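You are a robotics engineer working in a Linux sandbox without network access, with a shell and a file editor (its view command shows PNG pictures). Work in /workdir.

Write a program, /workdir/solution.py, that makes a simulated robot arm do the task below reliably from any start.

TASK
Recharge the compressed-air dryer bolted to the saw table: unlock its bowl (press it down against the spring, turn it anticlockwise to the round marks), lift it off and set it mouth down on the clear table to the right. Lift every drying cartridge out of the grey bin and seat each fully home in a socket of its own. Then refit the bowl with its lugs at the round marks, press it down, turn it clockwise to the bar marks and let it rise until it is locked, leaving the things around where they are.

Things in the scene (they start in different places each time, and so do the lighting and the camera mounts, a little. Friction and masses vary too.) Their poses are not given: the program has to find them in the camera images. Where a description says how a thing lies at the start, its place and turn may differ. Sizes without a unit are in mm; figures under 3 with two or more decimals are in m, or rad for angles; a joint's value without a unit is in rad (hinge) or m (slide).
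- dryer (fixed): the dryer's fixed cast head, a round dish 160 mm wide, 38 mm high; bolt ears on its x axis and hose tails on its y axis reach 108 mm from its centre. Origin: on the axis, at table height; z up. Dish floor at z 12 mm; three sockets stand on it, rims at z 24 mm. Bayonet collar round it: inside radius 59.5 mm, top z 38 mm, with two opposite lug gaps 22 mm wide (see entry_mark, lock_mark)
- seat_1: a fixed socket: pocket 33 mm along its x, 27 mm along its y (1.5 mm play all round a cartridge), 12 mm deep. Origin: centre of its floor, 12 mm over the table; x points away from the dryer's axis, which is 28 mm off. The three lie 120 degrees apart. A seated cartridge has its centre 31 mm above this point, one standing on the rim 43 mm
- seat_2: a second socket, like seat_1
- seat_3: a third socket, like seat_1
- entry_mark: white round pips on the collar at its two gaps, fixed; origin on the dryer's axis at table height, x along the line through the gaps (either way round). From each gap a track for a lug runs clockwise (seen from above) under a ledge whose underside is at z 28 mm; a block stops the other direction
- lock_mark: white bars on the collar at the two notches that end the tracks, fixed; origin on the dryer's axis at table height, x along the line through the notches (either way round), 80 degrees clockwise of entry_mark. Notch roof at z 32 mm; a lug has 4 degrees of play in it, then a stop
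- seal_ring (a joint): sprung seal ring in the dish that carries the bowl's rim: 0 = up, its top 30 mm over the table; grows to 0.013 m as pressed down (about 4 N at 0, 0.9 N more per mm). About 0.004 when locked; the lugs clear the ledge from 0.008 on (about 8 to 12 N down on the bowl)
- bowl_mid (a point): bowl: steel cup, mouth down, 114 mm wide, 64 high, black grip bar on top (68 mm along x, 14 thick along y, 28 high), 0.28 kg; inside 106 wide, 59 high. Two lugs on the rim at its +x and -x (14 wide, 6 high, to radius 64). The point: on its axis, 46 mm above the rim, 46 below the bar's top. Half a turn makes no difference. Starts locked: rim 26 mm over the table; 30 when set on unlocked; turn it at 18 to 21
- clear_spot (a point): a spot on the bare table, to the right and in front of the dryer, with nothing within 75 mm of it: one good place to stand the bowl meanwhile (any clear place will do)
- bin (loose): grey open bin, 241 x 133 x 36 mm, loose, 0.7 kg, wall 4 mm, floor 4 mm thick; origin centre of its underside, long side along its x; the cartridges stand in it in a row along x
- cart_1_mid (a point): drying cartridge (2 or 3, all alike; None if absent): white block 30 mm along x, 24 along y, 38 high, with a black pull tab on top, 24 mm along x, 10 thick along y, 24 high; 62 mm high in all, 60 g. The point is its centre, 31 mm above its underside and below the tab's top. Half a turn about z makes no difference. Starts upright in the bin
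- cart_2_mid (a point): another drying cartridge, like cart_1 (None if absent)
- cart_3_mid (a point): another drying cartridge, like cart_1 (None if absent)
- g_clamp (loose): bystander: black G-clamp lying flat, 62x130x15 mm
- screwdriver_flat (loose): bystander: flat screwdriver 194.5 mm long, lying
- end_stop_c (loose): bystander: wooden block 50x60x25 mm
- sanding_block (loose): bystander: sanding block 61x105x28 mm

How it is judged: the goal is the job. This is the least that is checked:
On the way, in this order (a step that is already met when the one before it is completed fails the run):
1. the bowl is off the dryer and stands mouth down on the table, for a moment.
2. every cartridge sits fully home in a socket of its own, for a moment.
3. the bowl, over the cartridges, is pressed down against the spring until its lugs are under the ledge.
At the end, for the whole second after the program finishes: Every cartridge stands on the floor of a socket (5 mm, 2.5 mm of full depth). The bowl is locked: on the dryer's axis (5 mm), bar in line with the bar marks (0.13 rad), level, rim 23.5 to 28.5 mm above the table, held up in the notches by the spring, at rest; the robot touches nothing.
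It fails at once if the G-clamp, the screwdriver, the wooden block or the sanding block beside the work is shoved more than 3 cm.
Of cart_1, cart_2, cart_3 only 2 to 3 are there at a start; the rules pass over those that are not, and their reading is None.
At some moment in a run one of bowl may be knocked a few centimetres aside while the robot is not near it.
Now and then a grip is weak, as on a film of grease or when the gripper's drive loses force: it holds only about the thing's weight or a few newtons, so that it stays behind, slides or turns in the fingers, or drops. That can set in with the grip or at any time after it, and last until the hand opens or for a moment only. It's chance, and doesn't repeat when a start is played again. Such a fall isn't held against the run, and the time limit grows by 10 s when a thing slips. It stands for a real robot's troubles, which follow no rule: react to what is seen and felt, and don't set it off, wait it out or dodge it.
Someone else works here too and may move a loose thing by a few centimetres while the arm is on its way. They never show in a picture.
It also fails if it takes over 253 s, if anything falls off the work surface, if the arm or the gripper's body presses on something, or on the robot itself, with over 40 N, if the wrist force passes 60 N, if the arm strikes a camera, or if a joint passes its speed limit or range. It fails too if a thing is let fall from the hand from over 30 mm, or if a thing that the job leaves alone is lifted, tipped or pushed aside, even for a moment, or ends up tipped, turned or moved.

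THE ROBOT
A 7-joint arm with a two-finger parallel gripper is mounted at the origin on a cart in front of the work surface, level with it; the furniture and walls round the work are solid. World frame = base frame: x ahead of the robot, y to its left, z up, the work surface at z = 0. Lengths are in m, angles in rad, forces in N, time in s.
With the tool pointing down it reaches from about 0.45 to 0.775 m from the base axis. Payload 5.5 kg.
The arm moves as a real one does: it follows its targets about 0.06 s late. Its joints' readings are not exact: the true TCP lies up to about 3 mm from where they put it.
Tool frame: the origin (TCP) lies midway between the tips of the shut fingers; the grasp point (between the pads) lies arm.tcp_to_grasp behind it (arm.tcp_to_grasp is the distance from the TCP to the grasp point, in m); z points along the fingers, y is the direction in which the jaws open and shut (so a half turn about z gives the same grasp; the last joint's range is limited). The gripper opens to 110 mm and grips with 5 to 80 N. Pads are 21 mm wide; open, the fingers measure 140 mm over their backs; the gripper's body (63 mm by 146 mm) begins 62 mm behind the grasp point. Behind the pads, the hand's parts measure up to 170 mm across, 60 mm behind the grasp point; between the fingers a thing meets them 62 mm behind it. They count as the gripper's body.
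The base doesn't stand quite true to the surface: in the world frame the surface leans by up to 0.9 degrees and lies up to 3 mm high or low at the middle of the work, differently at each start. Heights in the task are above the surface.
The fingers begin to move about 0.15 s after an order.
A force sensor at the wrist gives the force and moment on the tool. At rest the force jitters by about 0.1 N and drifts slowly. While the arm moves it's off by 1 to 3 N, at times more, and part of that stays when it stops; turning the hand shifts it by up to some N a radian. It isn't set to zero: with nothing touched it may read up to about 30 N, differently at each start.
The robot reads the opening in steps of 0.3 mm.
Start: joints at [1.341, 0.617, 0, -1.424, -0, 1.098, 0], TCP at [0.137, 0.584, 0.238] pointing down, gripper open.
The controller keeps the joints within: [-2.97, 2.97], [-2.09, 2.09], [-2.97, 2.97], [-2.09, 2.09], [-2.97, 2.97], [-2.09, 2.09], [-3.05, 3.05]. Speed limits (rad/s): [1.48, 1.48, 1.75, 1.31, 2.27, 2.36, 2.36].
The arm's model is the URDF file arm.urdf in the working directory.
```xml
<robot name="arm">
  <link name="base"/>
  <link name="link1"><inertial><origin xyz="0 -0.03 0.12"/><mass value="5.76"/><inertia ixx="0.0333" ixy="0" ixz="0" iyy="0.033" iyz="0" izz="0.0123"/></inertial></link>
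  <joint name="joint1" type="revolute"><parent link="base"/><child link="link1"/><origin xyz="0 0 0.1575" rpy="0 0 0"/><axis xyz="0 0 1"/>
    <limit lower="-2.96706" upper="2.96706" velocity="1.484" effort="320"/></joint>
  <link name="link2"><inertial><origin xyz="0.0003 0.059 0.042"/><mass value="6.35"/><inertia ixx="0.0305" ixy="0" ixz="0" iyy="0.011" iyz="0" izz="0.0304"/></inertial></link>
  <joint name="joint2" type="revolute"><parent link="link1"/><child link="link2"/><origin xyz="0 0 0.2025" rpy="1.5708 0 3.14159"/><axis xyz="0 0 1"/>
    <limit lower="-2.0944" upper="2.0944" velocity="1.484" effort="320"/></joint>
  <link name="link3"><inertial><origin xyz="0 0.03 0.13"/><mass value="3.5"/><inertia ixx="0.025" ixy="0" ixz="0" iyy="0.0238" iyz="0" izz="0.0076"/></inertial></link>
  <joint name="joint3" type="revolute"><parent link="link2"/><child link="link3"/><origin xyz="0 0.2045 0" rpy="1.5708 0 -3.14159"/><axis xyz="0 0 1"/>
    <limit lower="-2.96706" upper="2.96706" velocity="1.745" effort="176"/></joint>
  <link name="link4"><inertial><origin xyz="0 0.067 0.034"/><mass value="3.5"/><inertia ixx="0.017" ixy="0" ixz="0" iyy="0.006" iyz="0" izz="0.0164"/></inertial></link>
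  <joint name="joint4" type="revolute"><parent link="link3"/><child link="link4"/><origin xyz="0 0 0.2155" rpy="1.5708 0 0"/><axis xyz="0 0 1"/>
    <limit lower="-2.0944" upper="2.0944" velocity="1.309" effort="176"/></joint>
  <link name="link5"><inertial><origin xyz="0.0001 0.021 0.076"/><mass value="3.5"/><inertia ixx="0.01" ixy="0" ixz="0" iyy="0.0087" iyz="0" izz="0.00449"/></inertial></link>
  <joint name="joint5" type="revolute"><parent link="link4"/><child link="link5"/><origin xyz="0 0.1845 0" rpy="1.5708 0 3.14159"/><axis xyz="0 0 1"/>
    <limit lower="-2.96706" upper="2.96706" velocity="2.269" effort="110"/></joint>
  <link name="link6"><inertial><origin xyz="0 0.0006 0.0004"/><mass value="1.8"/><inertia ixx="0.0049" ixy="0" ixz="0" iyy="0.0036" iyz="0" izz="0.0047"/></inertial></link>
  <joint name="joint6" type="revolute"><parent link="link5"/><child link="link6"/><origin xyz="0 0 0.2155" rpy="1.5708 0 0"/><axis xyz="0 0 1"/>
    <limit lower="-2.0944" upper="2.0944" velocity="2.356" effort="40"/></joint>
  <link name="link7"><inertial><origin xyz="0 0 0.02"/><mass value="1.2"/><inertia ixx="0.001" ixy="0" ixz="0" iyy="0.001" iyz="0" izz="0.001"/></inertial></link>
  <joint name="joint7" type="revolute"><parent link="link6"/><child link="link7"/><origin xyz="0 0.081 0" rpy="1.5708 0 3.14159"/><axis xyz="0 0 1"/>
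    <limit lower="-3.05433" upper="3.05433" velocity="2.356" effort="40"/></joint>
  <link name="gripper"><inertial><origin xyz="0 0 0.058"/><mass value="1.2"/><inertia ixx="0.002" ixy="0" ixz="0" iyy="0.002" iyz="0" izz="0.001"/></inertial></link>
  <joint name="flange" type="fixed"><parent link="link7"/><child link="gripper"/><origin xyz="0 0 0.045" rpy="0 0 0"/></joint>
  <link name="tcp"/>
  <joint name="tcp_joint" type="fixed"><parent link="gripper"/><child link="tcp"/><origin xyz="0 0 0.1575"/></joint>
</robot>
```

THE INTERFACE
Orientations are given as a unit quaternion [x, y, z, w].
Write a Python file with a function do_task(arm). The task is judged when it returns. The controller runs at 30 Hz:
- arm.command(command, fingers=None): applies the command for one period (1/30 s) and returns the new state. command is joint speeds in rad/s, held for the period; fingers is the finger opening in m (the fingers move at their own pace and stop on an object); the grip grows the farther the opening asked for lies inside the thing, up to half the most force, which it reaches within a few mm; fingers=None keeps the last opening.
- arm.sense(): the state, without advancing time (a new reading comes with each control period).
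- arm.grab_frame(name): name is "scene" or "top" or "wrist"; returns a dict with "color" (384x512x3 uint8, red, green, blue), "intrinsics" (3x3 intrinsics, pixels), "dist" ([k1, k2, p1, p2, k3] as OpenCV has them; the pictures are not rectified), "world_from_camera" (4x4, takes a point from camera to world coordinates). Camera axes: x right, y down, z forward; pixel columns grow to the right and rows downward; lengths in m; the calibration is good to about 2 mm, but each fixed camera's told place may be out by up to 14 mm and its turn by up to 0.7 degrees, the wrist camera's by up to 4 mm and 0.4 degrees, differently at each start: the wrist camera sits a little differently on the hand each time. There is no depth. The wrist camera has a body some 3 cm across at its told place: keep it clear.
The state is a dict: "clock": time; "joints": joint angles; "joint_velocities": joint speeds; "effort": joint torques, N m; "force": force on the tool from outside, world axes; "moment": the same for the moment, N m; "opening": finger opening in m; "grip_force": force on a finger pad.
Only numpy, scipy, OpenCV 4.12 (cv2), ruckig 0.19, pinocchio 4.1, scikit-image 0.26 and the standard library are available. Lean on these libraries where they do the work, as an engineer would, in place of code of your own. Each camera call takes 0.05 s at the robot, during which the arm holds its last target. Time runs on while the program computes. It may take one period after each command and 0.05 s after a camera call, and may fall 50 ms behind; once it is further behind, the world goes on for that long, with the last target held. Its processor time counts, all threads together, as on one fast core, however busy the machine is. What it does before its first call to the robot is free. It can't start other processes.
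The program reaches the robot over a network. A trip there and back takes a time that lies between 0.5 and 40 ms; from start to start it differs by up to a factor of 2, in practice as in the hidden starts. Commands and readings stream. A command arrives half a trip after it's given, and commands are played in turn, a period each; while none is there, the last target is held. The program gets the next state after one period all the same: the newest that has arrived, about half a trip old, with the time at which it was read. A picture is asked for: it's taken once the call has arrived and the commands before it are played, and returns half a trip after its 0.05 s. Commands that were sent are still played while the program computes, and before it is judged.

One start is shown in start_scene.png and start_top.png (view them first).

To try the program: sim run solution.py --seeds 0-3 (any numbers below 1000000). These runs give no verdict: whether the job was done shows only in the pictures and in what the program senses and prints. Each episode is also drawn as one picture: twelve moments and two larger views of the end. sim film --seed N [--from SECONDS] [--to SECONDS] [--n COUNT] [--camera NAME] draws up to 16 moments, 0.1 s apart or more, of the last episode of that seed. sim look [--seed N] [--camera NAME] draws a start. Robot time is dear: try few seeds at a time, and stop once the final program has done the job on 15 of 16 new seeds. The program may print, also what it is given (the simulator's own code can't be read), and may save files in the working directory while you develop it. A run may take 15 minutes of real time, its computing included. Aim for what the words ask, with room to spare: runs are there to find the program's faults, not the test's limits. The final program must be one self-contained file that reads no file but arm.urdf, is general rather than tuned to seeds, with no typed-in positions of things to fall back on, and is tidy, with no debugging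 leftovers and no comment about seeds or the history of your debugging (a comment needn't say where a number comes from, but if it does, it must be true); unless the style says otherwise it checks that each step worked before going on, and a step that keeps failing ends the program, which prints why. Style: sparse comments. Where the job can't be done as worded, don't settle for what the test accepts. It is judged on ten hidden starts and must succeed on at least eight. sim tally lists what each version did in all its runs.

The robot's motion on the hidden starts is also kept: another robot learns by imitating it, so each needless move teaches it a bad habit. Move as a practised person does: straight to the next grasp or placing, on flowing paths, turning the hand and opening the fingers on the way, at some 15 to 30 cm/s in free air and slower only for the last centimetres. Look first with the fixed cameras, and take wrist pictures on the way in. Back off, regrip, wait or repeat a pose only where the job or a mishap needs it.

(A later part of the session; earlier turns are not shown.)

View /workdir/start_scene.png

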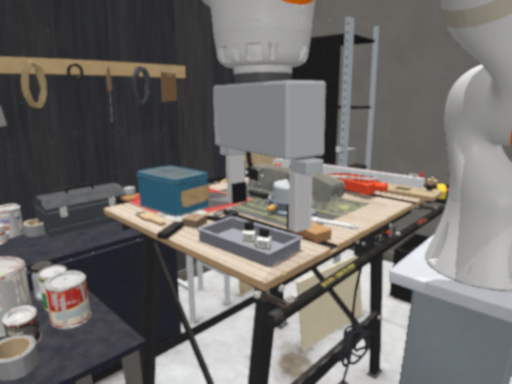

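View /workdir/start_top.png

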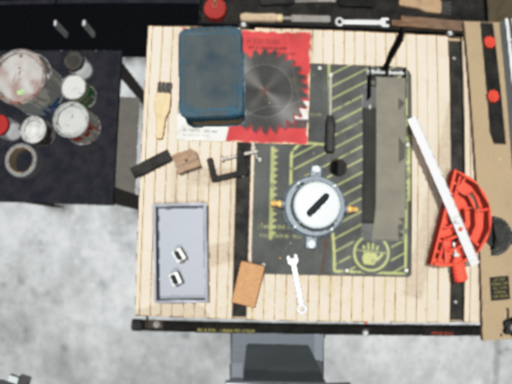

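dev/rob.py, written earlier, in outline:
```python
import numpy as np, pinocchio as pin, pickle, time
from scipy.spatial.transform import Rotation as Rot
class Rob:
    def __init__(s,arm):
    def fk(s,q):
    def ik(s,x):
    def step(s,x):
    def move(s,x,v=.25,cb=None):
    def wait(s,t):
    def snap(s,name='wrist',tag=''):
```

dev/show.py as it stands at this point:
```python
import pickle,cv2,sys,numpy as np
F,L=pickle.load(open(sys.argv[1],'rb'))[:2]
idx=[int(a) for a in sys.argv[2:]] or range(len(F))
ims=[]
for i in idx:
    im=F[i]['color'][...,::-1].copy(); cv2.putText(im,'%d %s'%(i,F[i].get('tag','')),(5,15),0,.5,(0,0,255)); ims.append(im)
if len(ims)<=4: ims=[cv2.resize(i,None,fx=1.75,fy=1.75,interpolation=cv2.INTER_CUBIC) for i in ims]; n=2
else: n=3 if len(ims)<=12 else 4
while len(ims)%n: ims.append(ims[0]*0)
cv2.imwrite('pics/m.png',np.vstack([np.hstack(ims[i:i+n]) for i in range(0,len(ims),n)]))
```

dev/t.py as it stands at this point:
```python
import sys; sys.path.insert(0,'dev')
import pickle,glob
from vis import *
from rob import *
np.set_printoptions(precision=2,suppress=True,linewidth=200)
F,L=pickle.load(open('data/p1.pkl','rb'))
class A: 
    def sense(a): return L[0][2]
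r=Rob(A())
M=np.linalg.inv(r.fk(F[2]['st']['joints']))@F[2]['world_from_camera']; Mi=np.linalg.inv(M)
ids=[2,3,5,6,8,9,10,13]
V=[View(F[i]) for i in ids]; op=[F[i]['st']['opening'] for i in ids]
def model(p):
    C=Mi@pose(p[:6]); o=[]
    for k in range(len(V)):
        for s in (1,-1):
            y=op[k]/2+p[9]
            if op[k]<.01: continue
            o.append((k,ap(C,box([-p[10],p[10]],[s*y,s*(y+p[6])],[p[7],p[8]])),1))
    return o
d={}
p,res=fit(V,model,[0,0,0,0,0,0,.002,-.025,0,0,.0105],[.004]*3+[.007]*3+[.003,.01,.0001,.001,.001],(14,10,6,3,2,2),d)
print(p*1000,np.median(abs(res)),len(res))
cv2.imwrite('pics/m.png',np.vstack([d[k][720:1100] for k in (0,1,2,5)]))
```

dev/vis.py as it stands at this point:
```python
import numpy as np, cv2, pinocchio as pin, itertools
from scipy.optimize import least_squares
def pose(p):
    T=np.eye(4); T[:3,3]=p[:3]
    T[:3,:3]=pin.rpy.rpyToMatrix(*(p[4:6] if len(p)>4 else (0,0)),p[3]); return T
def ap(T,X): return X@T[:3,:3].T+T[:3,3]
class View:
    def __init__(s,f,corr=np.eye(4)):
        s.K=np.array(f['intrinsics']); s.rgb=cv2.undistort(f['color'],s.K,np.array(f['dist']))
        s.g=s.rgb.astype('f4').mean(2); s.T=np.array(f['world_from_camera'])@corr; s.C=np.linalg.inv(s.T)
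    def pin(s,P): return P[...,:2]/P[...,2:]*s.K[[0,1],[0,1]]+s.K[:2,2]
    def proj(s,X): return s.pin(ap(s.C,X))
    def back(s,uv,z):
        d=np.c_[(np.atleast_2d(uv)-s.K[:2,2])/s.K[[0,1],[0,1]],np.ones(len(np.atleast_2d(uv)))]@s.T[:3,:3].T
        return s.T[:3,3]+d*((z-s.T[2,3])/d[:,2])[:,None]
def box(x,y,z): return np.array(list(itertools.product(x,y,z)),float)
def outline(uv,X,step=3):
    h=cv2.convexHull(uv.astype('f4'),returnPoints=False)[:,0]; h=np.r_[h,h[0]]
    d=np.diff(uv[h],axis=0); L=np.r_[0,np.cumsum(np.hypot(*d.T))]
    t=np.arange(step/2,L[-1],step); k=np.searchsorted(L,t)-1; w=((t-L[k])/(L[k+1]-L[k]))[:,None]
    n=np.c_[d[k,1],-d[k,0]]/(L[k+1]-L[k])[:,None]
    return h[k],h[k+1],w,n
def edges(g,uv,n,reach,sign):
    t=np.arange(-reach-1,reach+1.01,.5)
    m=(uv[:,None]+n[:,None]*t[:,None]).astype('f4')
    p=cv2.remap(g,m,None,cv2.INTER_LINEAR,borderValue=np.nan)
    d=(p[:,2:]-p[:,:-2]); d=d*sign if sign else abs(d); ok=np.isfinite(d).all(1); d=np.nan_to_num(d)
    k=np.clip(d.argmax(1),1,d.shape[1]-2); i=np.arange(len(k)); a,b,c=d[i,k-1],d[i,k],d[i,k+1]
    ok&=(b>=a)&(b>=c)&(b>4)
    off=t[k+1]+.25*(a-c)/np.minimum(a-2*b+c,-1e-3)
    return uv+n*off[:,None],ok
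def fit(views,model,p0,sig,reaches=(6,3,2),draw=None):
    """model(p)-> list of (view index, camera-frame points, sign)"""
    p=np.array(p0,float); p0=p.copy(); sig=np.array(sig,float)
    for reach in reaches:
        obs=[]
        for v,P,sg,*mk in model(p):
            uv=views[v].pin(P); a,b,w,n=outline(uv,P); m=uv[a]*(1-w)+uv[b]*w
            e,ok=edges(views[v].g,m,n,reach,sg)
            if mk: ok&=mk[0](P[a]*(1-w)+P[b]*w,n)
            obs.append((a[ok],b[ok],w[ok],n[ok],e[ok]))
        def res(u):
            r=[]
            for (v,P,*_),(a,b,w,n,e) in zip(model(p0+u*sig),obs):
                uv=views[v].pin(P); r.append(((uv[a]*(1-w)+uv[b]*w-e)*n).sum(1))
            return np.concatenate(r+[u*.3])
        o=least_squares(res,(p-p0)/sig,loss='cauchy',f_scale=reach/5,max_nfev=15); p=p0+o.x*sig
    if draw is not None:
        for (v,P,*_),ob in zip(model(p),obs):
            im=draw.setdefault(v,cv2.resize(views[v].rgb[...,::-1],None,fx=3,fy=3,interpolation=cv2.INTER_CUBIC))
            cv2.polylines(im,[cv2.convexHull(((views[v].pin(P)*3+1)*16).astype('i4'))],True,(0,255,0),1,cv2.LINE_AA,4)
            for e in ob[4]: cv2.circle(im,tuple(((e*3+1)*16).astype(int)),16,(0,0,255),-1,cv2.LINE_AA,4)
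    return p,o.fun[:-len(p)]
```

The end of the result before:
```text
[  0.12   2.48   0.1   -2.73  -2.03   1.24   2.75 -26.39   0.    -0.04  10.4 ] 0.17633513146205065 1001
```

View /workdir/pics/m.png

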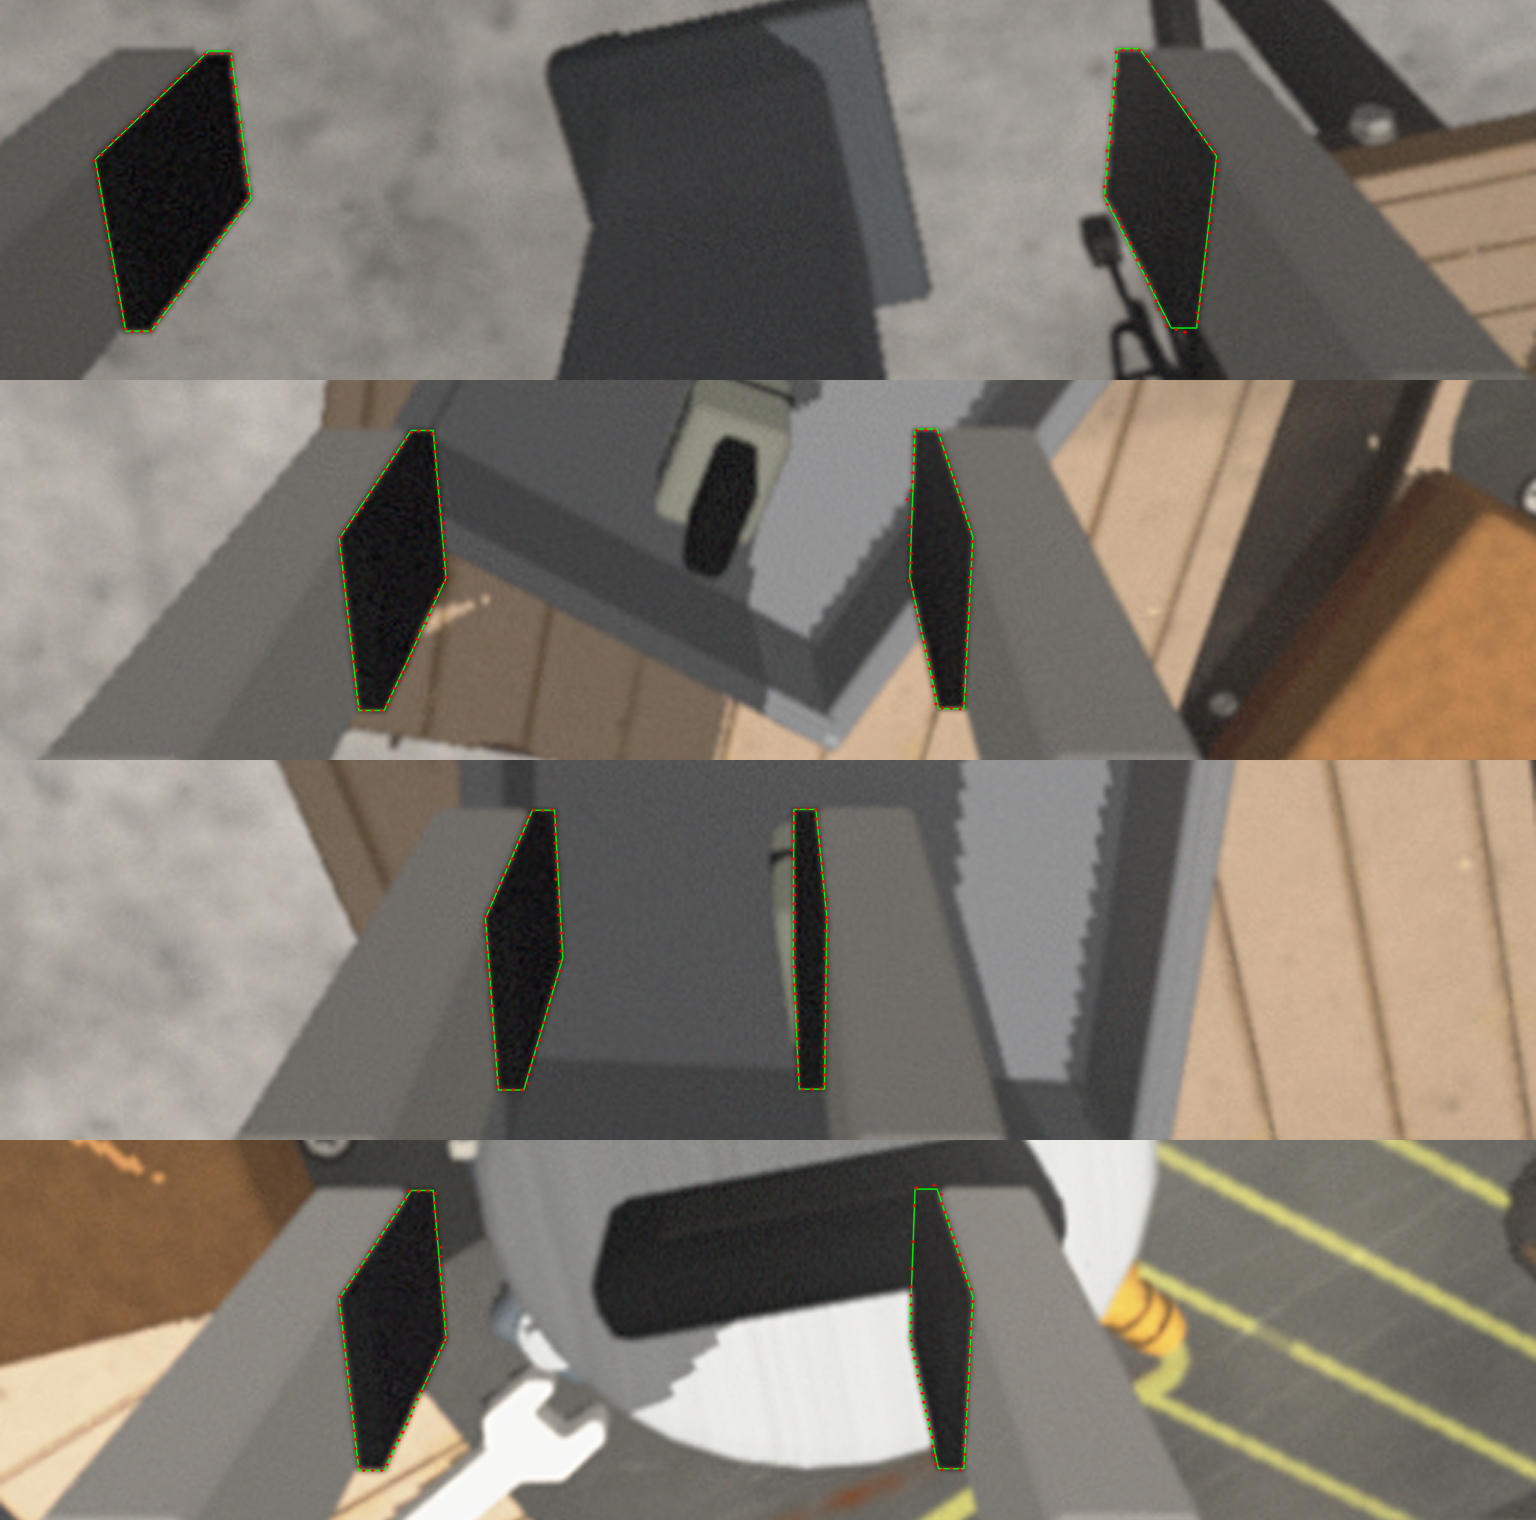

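```bash
cd /workdir; cat >> dev/vis.py <<'E'
def disc(r,z,x=0,y=0,n=24):
    a=np.arange(n)*2*np.pi/n; r=r*(1+(np.pi/n)**2/3); return np.c_[x+r*np.cos(a),y+r*np.sin(a),np.full(n,z)]
def rbox(hx,hy,z0,z1,r,bottom=False):
    d=[np.array(v,float) for v in itertools.product((0,1),repeat=3) if any(v)]; d=np.array([v/np.linalg.norm(v) for v in d])*r
    o=[]
    for sx,sy in itertools.product((1,-1),repeat=2):
        o.append((d+[hx-r,hy-r,z1-r])*[sx,sy,1])
        o.append((d*[1,1,-1 if bottom else 0]+[hx-r,hy-r,z0+r*bottom])*[sx,sy,1])
    return np.vstack(o)
def rz(a): return pose([0,0,0,a])
E
cat > dev/t.py <<'E'
import sys; sys.path.insert(0,'dev')
import pickle,glob
from vis import *
from rob import *
np.set_printoptions(precision=2,suppress=True,linewidth=200)
F,L=pickle.load(open('data/p1.pkl','rb'))
class A: 
    def sense(a): return L[0][2]
r=Rob(A())
M=np.linalg.inv(r.fk(F[2]['st']['joints']))@F[2]['world_from_camera']; Mi=np.linalg.inv(M)
print(repr(M.round(6).tolist()))
ids=[2,3,5,6,8,9,10,13]
for gam in (1,1.5,2.2):
  V=[View(F[i]) for i in ids]; op=[F[i]['st']['opening'] for i in ids]
  for v in V: v.g=((v.rgb/255.)**gam*255).astype('f4').mean(2)*gam**2
  def model(p):
    C=Mi@pose(p[:6]); o=[]
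    for k in range(len(V)):
        for s in (1,-1):
            y=op[k]/2+p[9]
            if op[k]<.01: continue
            o.append((k,ap(C,box([-p[10],p[10]],[s*y,s*(y+p[6])],[p[7],p[8]])),1))
    return o
  p,res=fit(V,model,[0,0.002,0,0,0,0,.003,-.026,0,0,.0105],[.004]*3+[.007]*3+[.003,.01,.0001,.001,.001],(6,3,2,2))
  print(gam,p*1000,np.median(abs(res)),len(res))
corr=np.linalg.inv(Mi@pose(p[:6])@M)
ids=[6,7,8,9,10,13]
V=[View(F[i],corr) for i in ids]
for k,pts,z in [(1,[(149.5,162),(352,163),(232,57)],.038),(2,[(313,98),(150,90)],.038),(1,[(151,72),(342,231)],.012),(2,[(109,148),(357,160)],.012)]:
    print(V[k].back(cv2.undistortPoints(np.array(pts,'f8')[:,None],V[k].K,np.array(F[6]['dist']),P=V[k].K)[:,0],z)*1000)
E
python3 dev/t.py
```

```text
[[-0.000634, 0.959501, 0.281705, -0.073602], [-1.0, -0.000677, 5.6e-05, -0.008741], [0.000244, -0.281705, 0.959501, -0.136788], [0.0, 0.0, 0.0, 1.0]]
1 [  0.13   2.48   0.1   -2.65  -2.08   1.9    2.74 -26.39   0.    -0.04  10.4 ] 0.17639379115505296 999
1.5 [  0.11   2.48   0.17  -2.85  -1.9    0.16   2.89 -26.51   0.    -0.12  10.46] 0.15292936237931004 1017
2.2 [  0.14   2.47   0.25  -2.66  -1.57   1.06   3.04 -26.6    0.    -0.19  10.54] 0.1312451250400225 1015
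[[593.34  91.83  38.  ]
 [520.66 -27.14  38.  ]
 [622.25   6.88  38.  ]]
[[520.92 -26.4   38.  ]
 [622.94   7.2   38.  ]]
[[645.78  62.05  12.  ]
 [467.99   1.96  12.  ]]
[[645.45  61.54  12.  ]
 [467.96   3.01  12.  ]]
```

```bash
cd /workdir; python3 - <<'E'
s=open('dev/vis.py').read()
s=s.replace("s.g=s.rgb.astype('f4').mean(2)","s.g=((s.rgb/255.)**2.2*1000).astype('f4').mean(2)")
open('dev/vis.py','w').write(s)
E
cat > dev/t.py <<'E'
import sys; sys.path.insert(0,'dev')
import pickle,glob
from vis import *
np.set_printoptions(precision=2,suppress=True,linewidth=200)
F,L=pickle.load(open('data/p1.pkl','rb'))
M=np.array([[-0.000634, 0.959501, 0.281705, -0.073602], [-1.0, -0.000677, 5.6e-05, -0.008741], [0.000244, -0.281705, 0.959501, -0.136788], [0.0, 0.0, 0.0, 1.0]]);Mi=np.linalg.inv(M)
ids=[6,7,8,9,10,13]
V=[View(F[i]) for i in ids]
names='x y z yaw r p | cx cy cz cyaw cr cp | pipR pipr pipz barR0 barR1 barw boltR boltr boltz | bx by bz byaw round bowlround bowlR'.replace('| ','').split()
p0=[.557,.032,0,.326,0,0, .00014,.00247,.00025,-.0027,-.0016,.001, .0697,.003,.0385,.066,.074,.002,.0938,.008,.013, 0,0,.026,-.698,.003,.002,.057]
sg=[.01,.01,.005,.05,.01,.01, .003,.003,.0001,.005,.005,.005, .003,.001,.0001,.003,.003,.001,.003,.002,.005, .002,.002,.002,.05,.002,.002,.001]
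def model(p):
    o=[]
    for k,v in enumerate(V):
        C=Mi@pose(p[6:12])@M@v.C@pose(p[:6])
        B=C@pose(p[21:25])
        bowl=ap(B,np.vstack([disc(p[27],0,n=64)]+[disc(p[27]-p[26]*(1-np.cos(a)),.064-p[26]*(1-np.sin(a)),n=64) for a in (0,.5,1,1.57)]))
        hull=cv2.convexHull(v.pin(bowl).astype('f4'))
        def vis(P,n,v=v,hull=hull): return np.array([cv2.pointPolygonTest(hull,tuple(map(float,u)),True)<-2 and u[1]<250 for u in v.pin(P)],bool)
        for h in (0,np.pi):
            o.append((k,ap(C@rz(h+.698),disc(p[13],p[14],p[12])),-1,vis))
            o.append((k,ap(C@rz(h-.698),box(p[15:17],[-p[17],p[17]],[p[14]])),-1,vis))
            o.append((k,ap(C@rz(h),disc(p[19],p[20],p[18])),-1,vis))
        if k<4:
            o.append((k,bowl,-1))
            o.append((k,ap(B,rbox(.034,.007,.064,.092,p[25])),1))
    return o
d={}
p,res=fit(V,model,p0,sg,(5,3,2,2),d)
for n,a in zip(names,p): print(n,'%.2f'%(a*1000),end='; ')
print(np.median(abs(res)),len(res))
cv2.imwrite('pics/m.png',np.vstack([np.hstack([d[k][50:900,300:1200] for k in kk]) for kk in ((0,1),(2,3))]))
E
time python3 dev/t.py
```

View /workdir/pics/m.png

```text
x 557.38; y 32.27; z 0.59; yaw 331.97; r -2.26; p 7.21; cx 0.08; cy 2.68; cz 0.25; cyaw 4.32; cr -1.00; cp 2.80; pipR 69.20; pipr 3.19; pipz 38.50; barR0 66.05; barR1 74.41; barw 2.17; boltR 93.32; boltr 9.03; boltz 11.62; bx -0.05; by -0.10; bz 26.66; byaw -700.18; round 5.21; bowlround 11.93; bowlR 56.78; 0.31844733436261785 1395

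real	0m7.821s
user	0m20.493s
sys	0m1.270s
```

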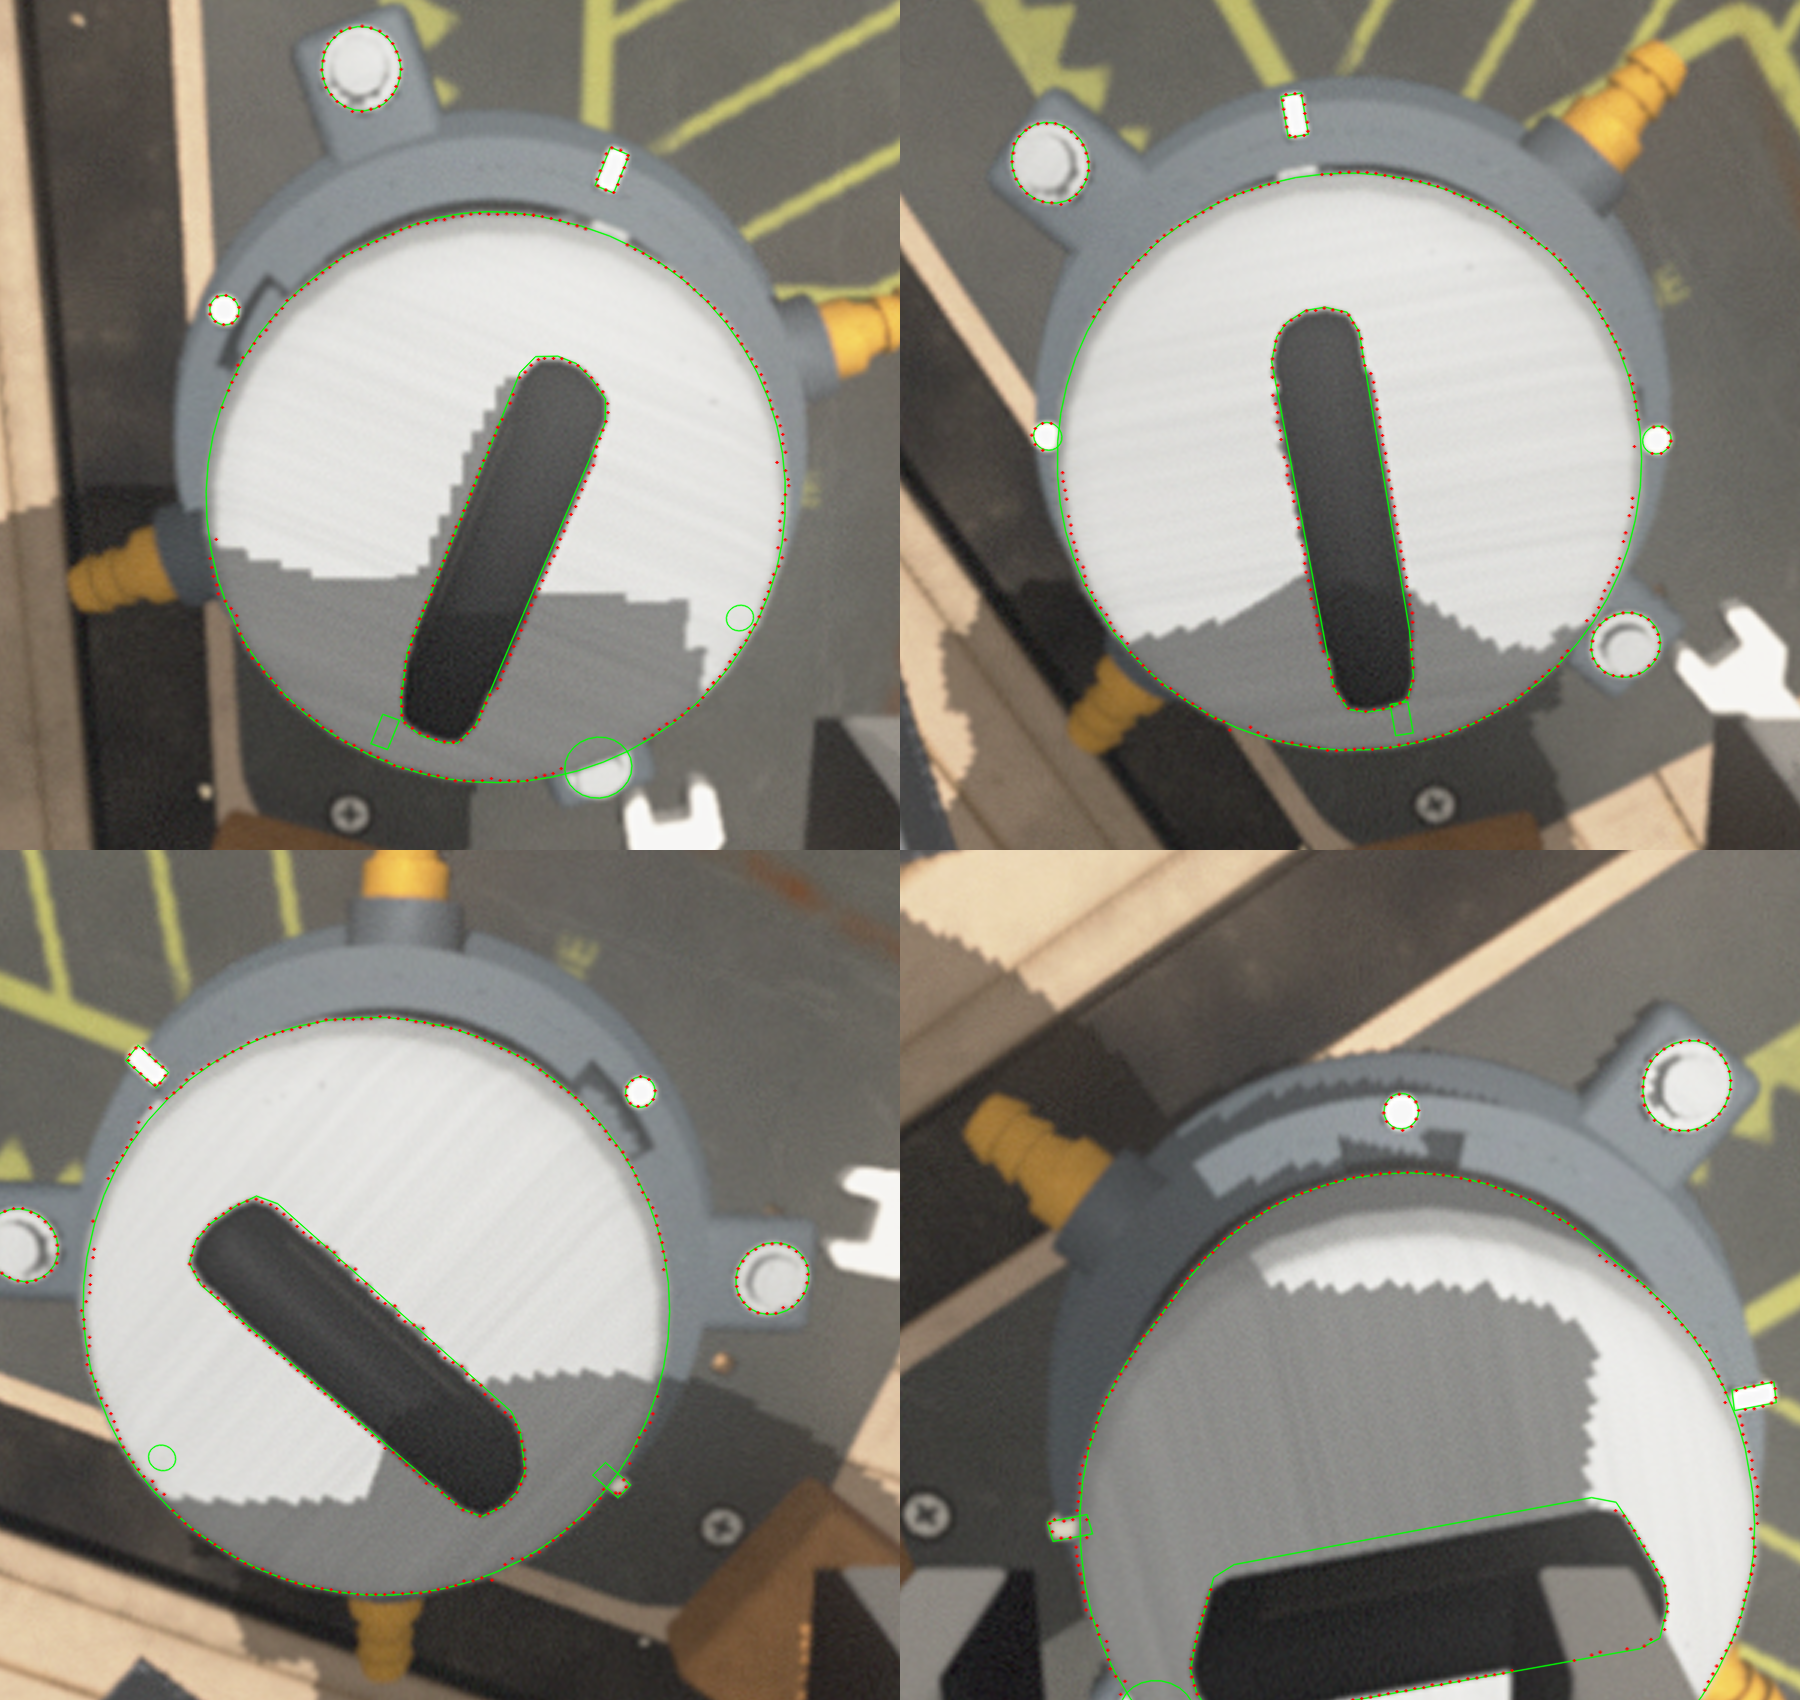

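```bash
cd /workdir; export OMP_NUM_THREADS=1; cat > dev/t.py <<'E'
import sys; sys.path.insert(0,'dev')
import pickle,glob
from vis import *
np.set_printoptions(precision=2,suppress=True,linewidth=200)
F,L=pickle.load(open('data/p1.pkl','rb'))
M=np.array([[-0.000634, 0.959501, 0.281705, -0.073602], [-1.0, -0.000677, 5.6e-05, -0.008741], [0.000244, -0.281705, 0.959501, -0.136788], [0.0, 0.0, 0.0, 1.0]]);Mi=np.linalg.inv(M)
corr=np.linalg.inv(Mi@pose([.0001,.0026,.00025,-.0027,-.001,.002])@M)
V=[View(F[i],corr) for i in [6,7,8,9]]
def model(p):
    return [(k,ap(v.C@pose(p[:4]),rbox(p[4],p[5],p[6],p[7],p[8],True)),1) for k,v in enumerate(V)]
d={}
p,res=fit(V,model,[.5574,.0323,.0266,-.366,.034,.007,.064,.092,.005],[.002,.002,.0001,.02,.002,.002,.003,.003,.002],(5,3,2,2),d); print(p*1000,np.median(abs(res)))
ims=[d[1][250:850,500:1100],d[2][250:850,400:1000],d[3][500:1100,500:1100]]
def und(v,pts): return cv2.undistortPoints(np.array(pts,'f8')[:,None],v.K,np.array(F[6]['dist']),P=v.K)[:,0]
a,b=View(F[10],corr),View(F[13],corr)
for pa,pb in [((241,76),(176,150)),((366,45),(143,42)),((394,128),(0,0)),((234,179),(278,169))]:
    X=cv2.triangulatePoints(a.K@a.C[:3],b.K@b.C[:3],und(a,[pa]).T,und(b,[pb]).T)[:,0]; print(X[:3]/X[3])
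V=[View(F[i],corr) for i in [3,5]]
c=V[0].back(und(V[0],[(360,82),(282,187),(240,282)]),.06); print(c*1000)
def model(p):
    o=[]
    for k,j in [(0,0),(0,1),(0,2),(1,1),(1,0)]:
        T=V[k].C@pose([p[3*j],p[3*j+1],p[9],p[3*j+2]])
        o.append((k,ap(T,rbox(p[10],p[11],p[12],p[13],p[14],True)),1))
    return o
d={}
p,res=fit(V,model,[*c[0,:2],-.6,*c[1,:2],-.45,*c[2,:2],-.15,.004,.012,.005,.038,.062,.003],[.003,.003,.2]*3+[.003,.001,.001,.003,.0001,.002],(6,5,3,2,2),d); print(p*1000,np.median(abs(res)))
for k,j in [(0,0),(0,1),(0,2),(1,1),(1,0)]:
    T=V[k].C@pose([p[3*j],p[3*j+1],p[9],p[3*j+2]])
    cv2.polylines(d[k],[cv2.convexHull(((V[k].pin(ap(T,rbox(.015,.012,0,.038,.002,True)))*3+1)*16).astype('i4'))],True,(255,0,0),1,cv2.LINE_AA,4)
ims+=[d[0][100:700,700:1300],d[0][400:1000,500:1100],d[1][100:700,500:1100]]
cv2.imwrite('pics/m.png',np.vstack([np.hstack(ims[:3]),np.hstack(ims[3:])]))
E
time python3 dev/t.py
```

View /workdir/pics/m.png

```text
[ 557.79   32.56   26.6  -376.07   34.43    7.86   64.84   92.32    6.56] 0.3315982087630346
[ 0.52 -0.17 -0.  ]
[ 0.52 -0.27  0.05]
[ 0.49 -0.23  0.27]
[ 0.44 -0.14  0.  ]
[[565.57 245.93  60.  ]
 [498.32 275.46  60.  ]
 [432.28 288.09  60.  ]]
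[ 564.25  246.67 -570.38  496.91  274.89 -443.74  429.55  287.79 -162.34    2.99   12.37    5.16   38.37   62.      3.37] 0.18830297705756238

real	0m2.736s
user	0m1.862s
sys	0m0.936s
```

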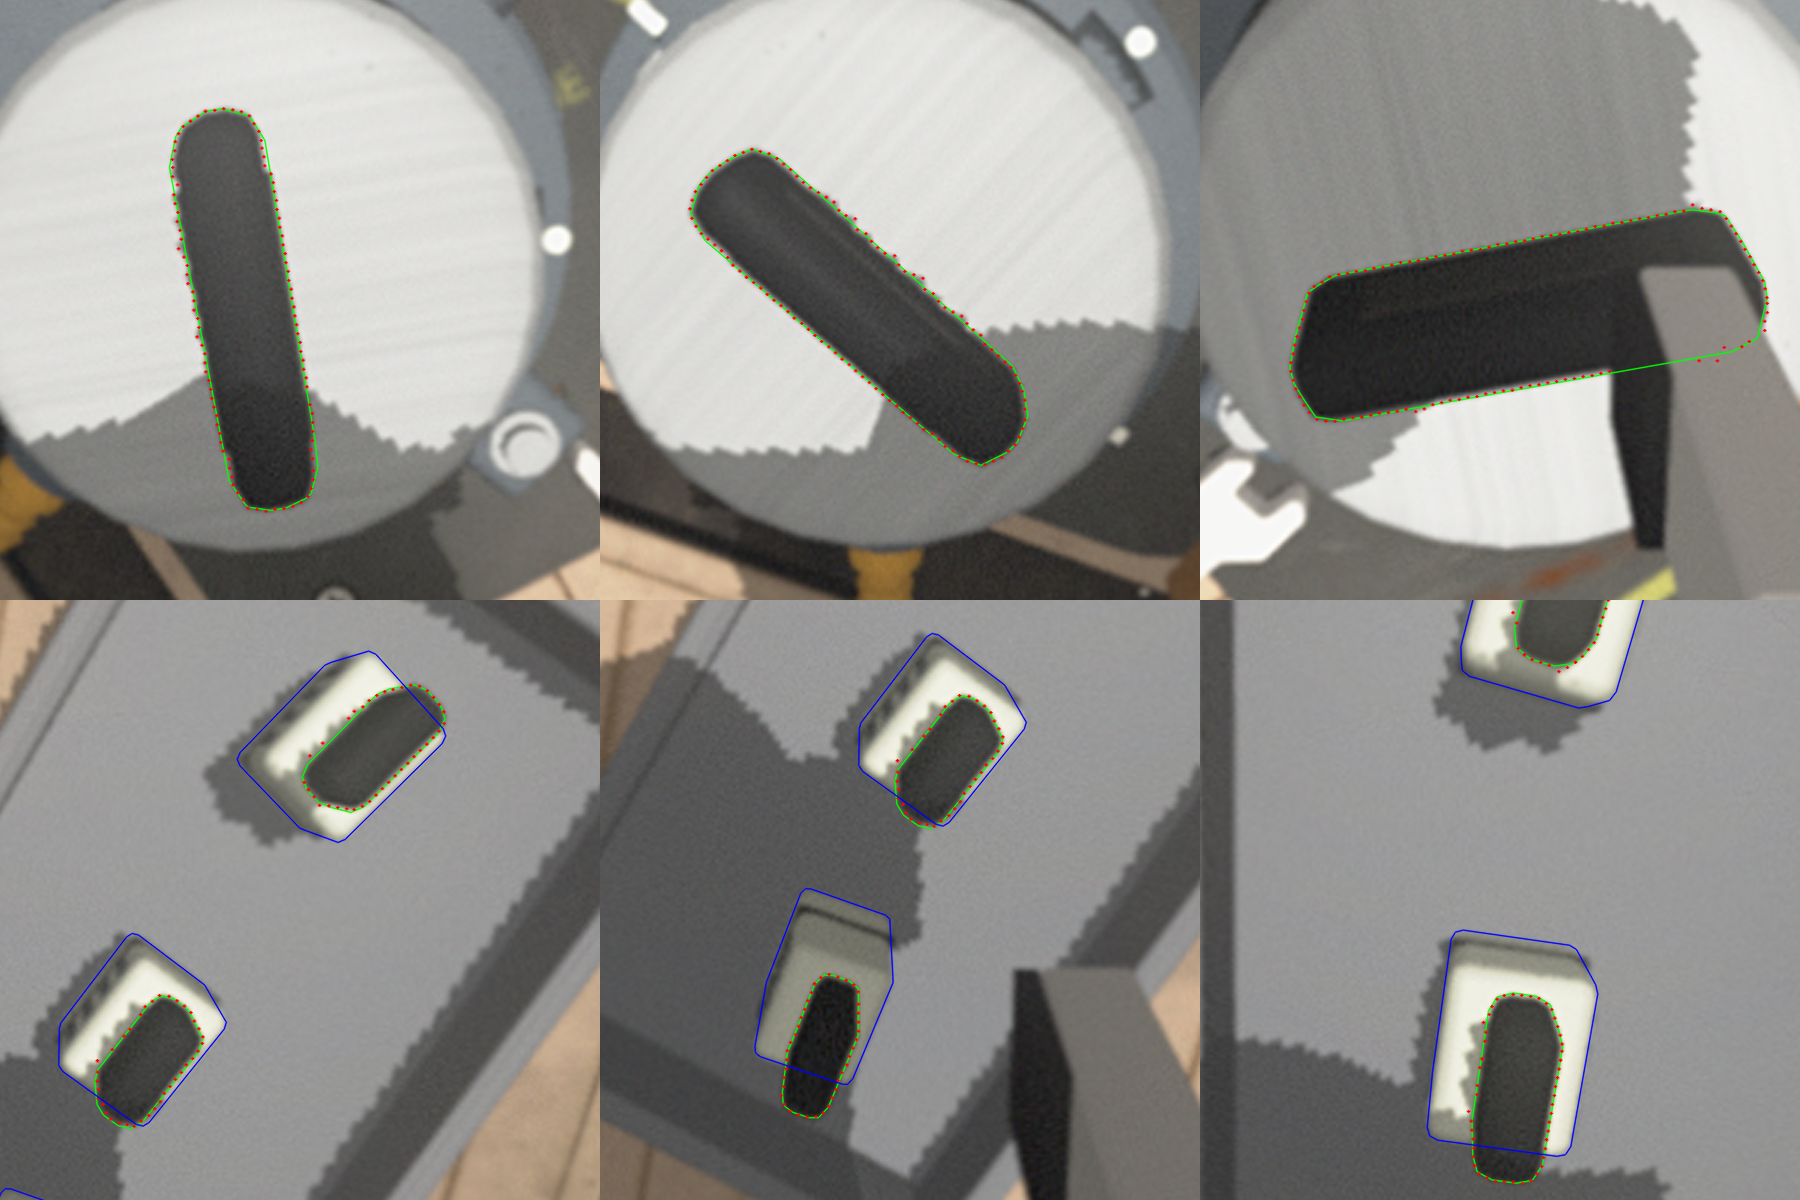

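```bash
cd /workdir; cat > dev/p2.py <<'E'
def do_task(arm):
    r=Rob(arm); r.snap('top'); r.snap()
    r.g=.04
    X,Y,A=.5575,.0323,-.368
    r.move([X,Y,.17,A]); r.wait(.2); r.snap(tag='dry')
    r.move([X,Y,.095,A],.12); r.wait(.2); r.snap(tag='pre'); f0=r.st['force'].copy()
    r.g=.004; r.wait(.7); r.snap(tag='held')
    guard=lambda i,n: np.linalg.norm(r.st['force']-f0)>35
    r.move([X,Y,.088,A],.015,guard); r.wait(.2)
    r.move([X,Y,.088,A+1.396],cb=guard); r.wait(.2)
    r.move([X,Y,.11,A+1.396],.03,guard); r.snap(tag='up')
    r.move([X,Y,.16,A+1.396],.1,guard); r.snap(tag='up')
    r.move([.43,-.17,.15,0]); r.snap(tag='up'); r.move([.43,-.17,.08,0],.15); r.wait(.2); f0=r.st['force'].copy()
    r.move([.43,-.17,.06,0],.012,lambda i,n: r.st['force'][2]-f0[2]>5); r.wait(.3)
    r.g=.035; r.wait(.4); r.move([.43,-.17,.15,0]); r.snap(tag='bowl')
    r.move([.52,.03,.13,0]); r.wait(.1); r.snap(tag='open')
    r.move([.55,.03,.10,.8]); r.wait(.1); r.snap(tag='open')
    r.move([.55,.03,.10,-.8]); r.wait(.1); r.snap(tag='open')
    r.move([.4969,.2749,.11,-.444]); r.wait(.1); r.snap(tag='cart'); r.snap('top'); r.snap('scene')
    r.move([.4969,.2749,.045,-.444],.1); r.wait(.1); r.snap(tag='cart')
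    r.g=0; r.wait(.7); r.snap(tag='held')
    r.move([.4969,.2749,.105,-.444],.15); r.snap(tag='held')
    r.move([X,Y,.105,0]); r.wait(.1); r.snap(tag='held')
    r.move([X,Y,.08,0]); r.wait(.1); r.snap(tag='held'); r.snap('top')
    r.save('data/p2.pkl')
E
cat dev/rob.py dev/p2.py > dev/_p.py; sim run dev/_p.py --seeds 1; python3 dev/show.py data/p2.pkl 3 4 5 6 7 8 9 10 11 12 13 14 16 17 18 19
cat > dev/t.py <<'E'
import sys; sys.path.insert(0,'dev')
import pickle,glob,cv2,numpy as np
from rob import *
np.set_printoptions(precision=2,suppress=True,linewidth=200)
F,L=pickle.load(open('data/p2.pkl','rb'))
class A: 
    def sense(a): return L[0][2]
r=Rob(A()); f0=F[3]['st']['force']; m0=F[3]['st']['moment']
for x,q,s in L[::2]:
  if F[3]['st']['clock']<s['clock']<F[5]['st']['clock']+.5 or F[7]['st']['clock']+.7<s['clock']<F[8]['st']['clock']-.5 or F[15]['st']['clock']<s['clock']<F[17]['st']['clock']: print('%.2f'%s['clock'],x[2:]*1000,(r.fk(s['joints'])[:3,3]-x[:3])*1000,s['force']-f0,s['moment']-m0,'%.1f %.1f'%(s['opening']*1000,s['grip_force']))
E
python3 dev/t.py
```

View /workdir/pics/m.png

```text
seed 1: stopped at 15.86 s: the force at the wrist passed 60 N (15.86 s)
  peaks (forces smoothed over 0.04 s; joint_speed as a share of its limit): {'wrist_N': 61.22, 'joint_speed': 0.61}
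seed 1 drawn, picture: /workdir/pics/film_4_1.png
1 run
Traceback (most recent call last):
  File "/workdir/dev/show.py", line 2, in <module>
    F,L=pickle.load(open(sys.argv[1],'rb'))[:2]
                    ~~~~^^^^^^^^^^^^^^^^^^
FileNotFoundError: [Errno 2] No such file or directory: 'data/p2.pkl'
Traceback (most recent call last):
  File "/workdir/dev/t.py", line 5, in <module>
    F,L=pickle.load(open('data/p2.pkl','rb'))
                    ~~~~^^^^^^^^^^^^^^^^^^^^
FileNotFoundError: [Errno 2] No such file or directory: 'data/p2.pkl'
```

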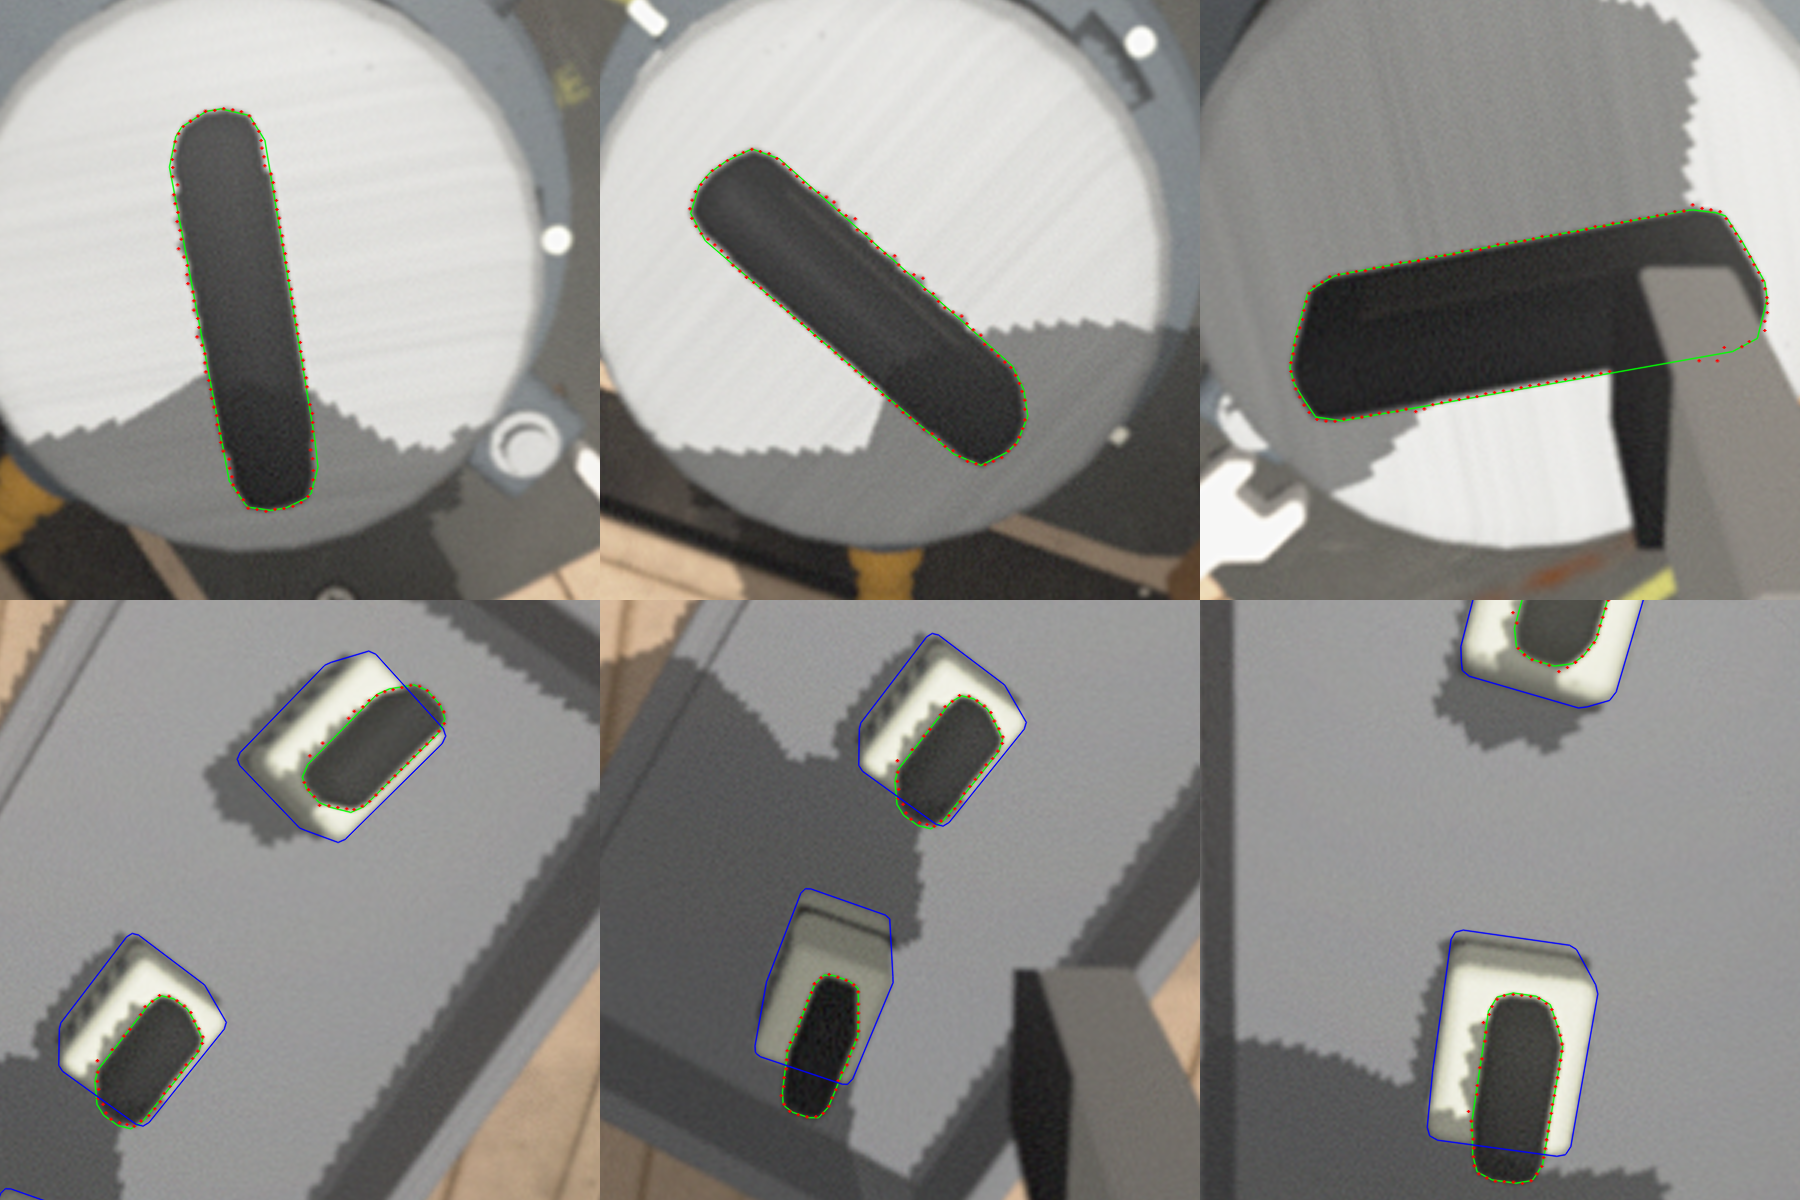

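View /workdir/pics/film_4_1.png

```bash
cd /workdir; sim film --seed 1 --from 6 --to 15.9 --n 16 --camera wrist
```

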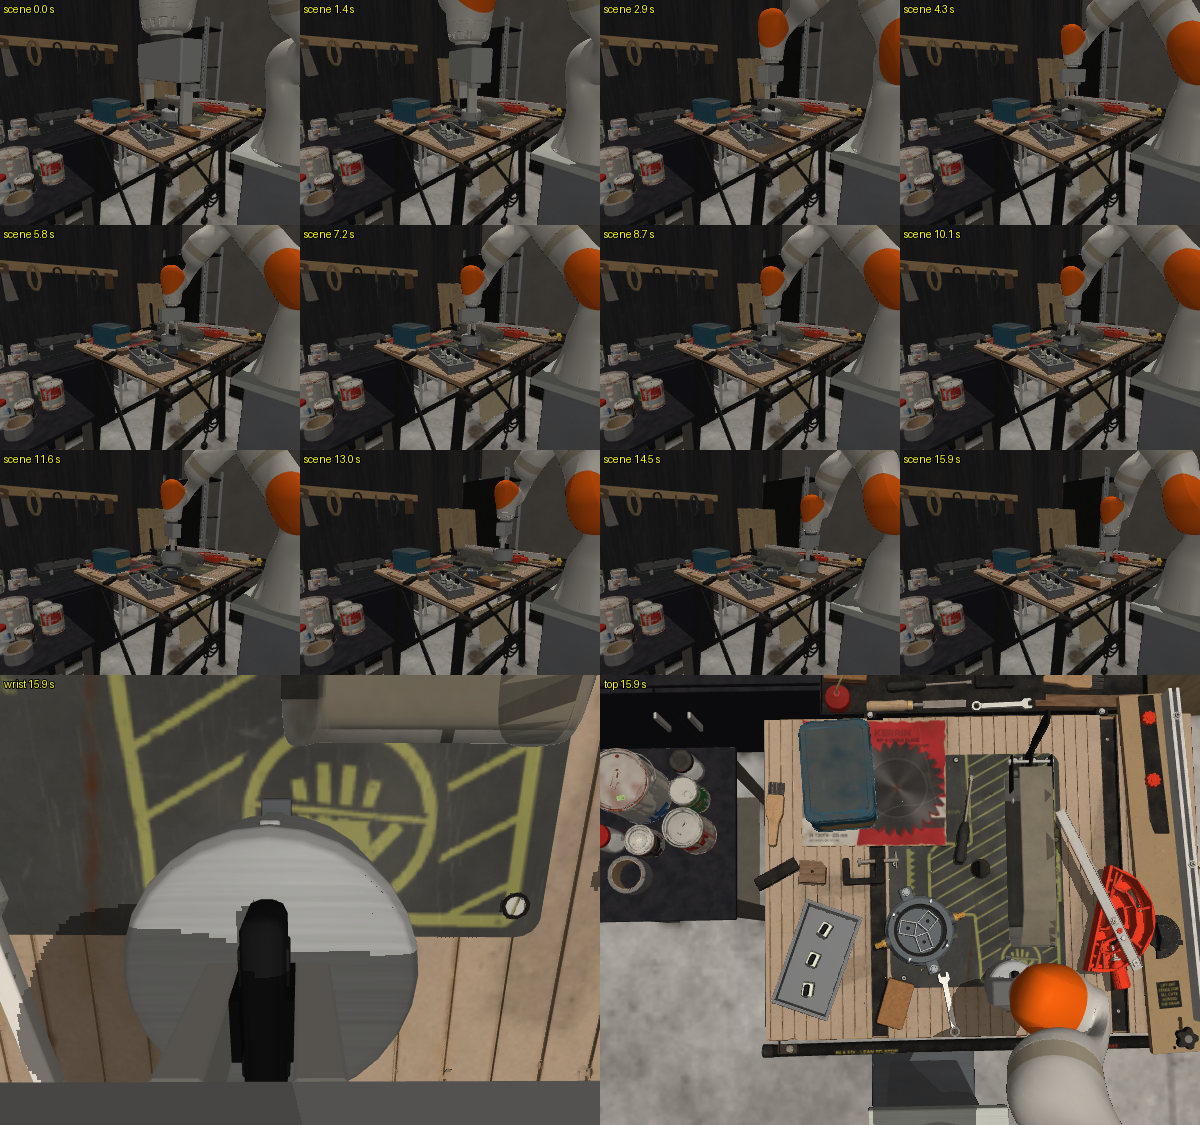

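```text
picture: /workdir/pics/part_0_1.png
```

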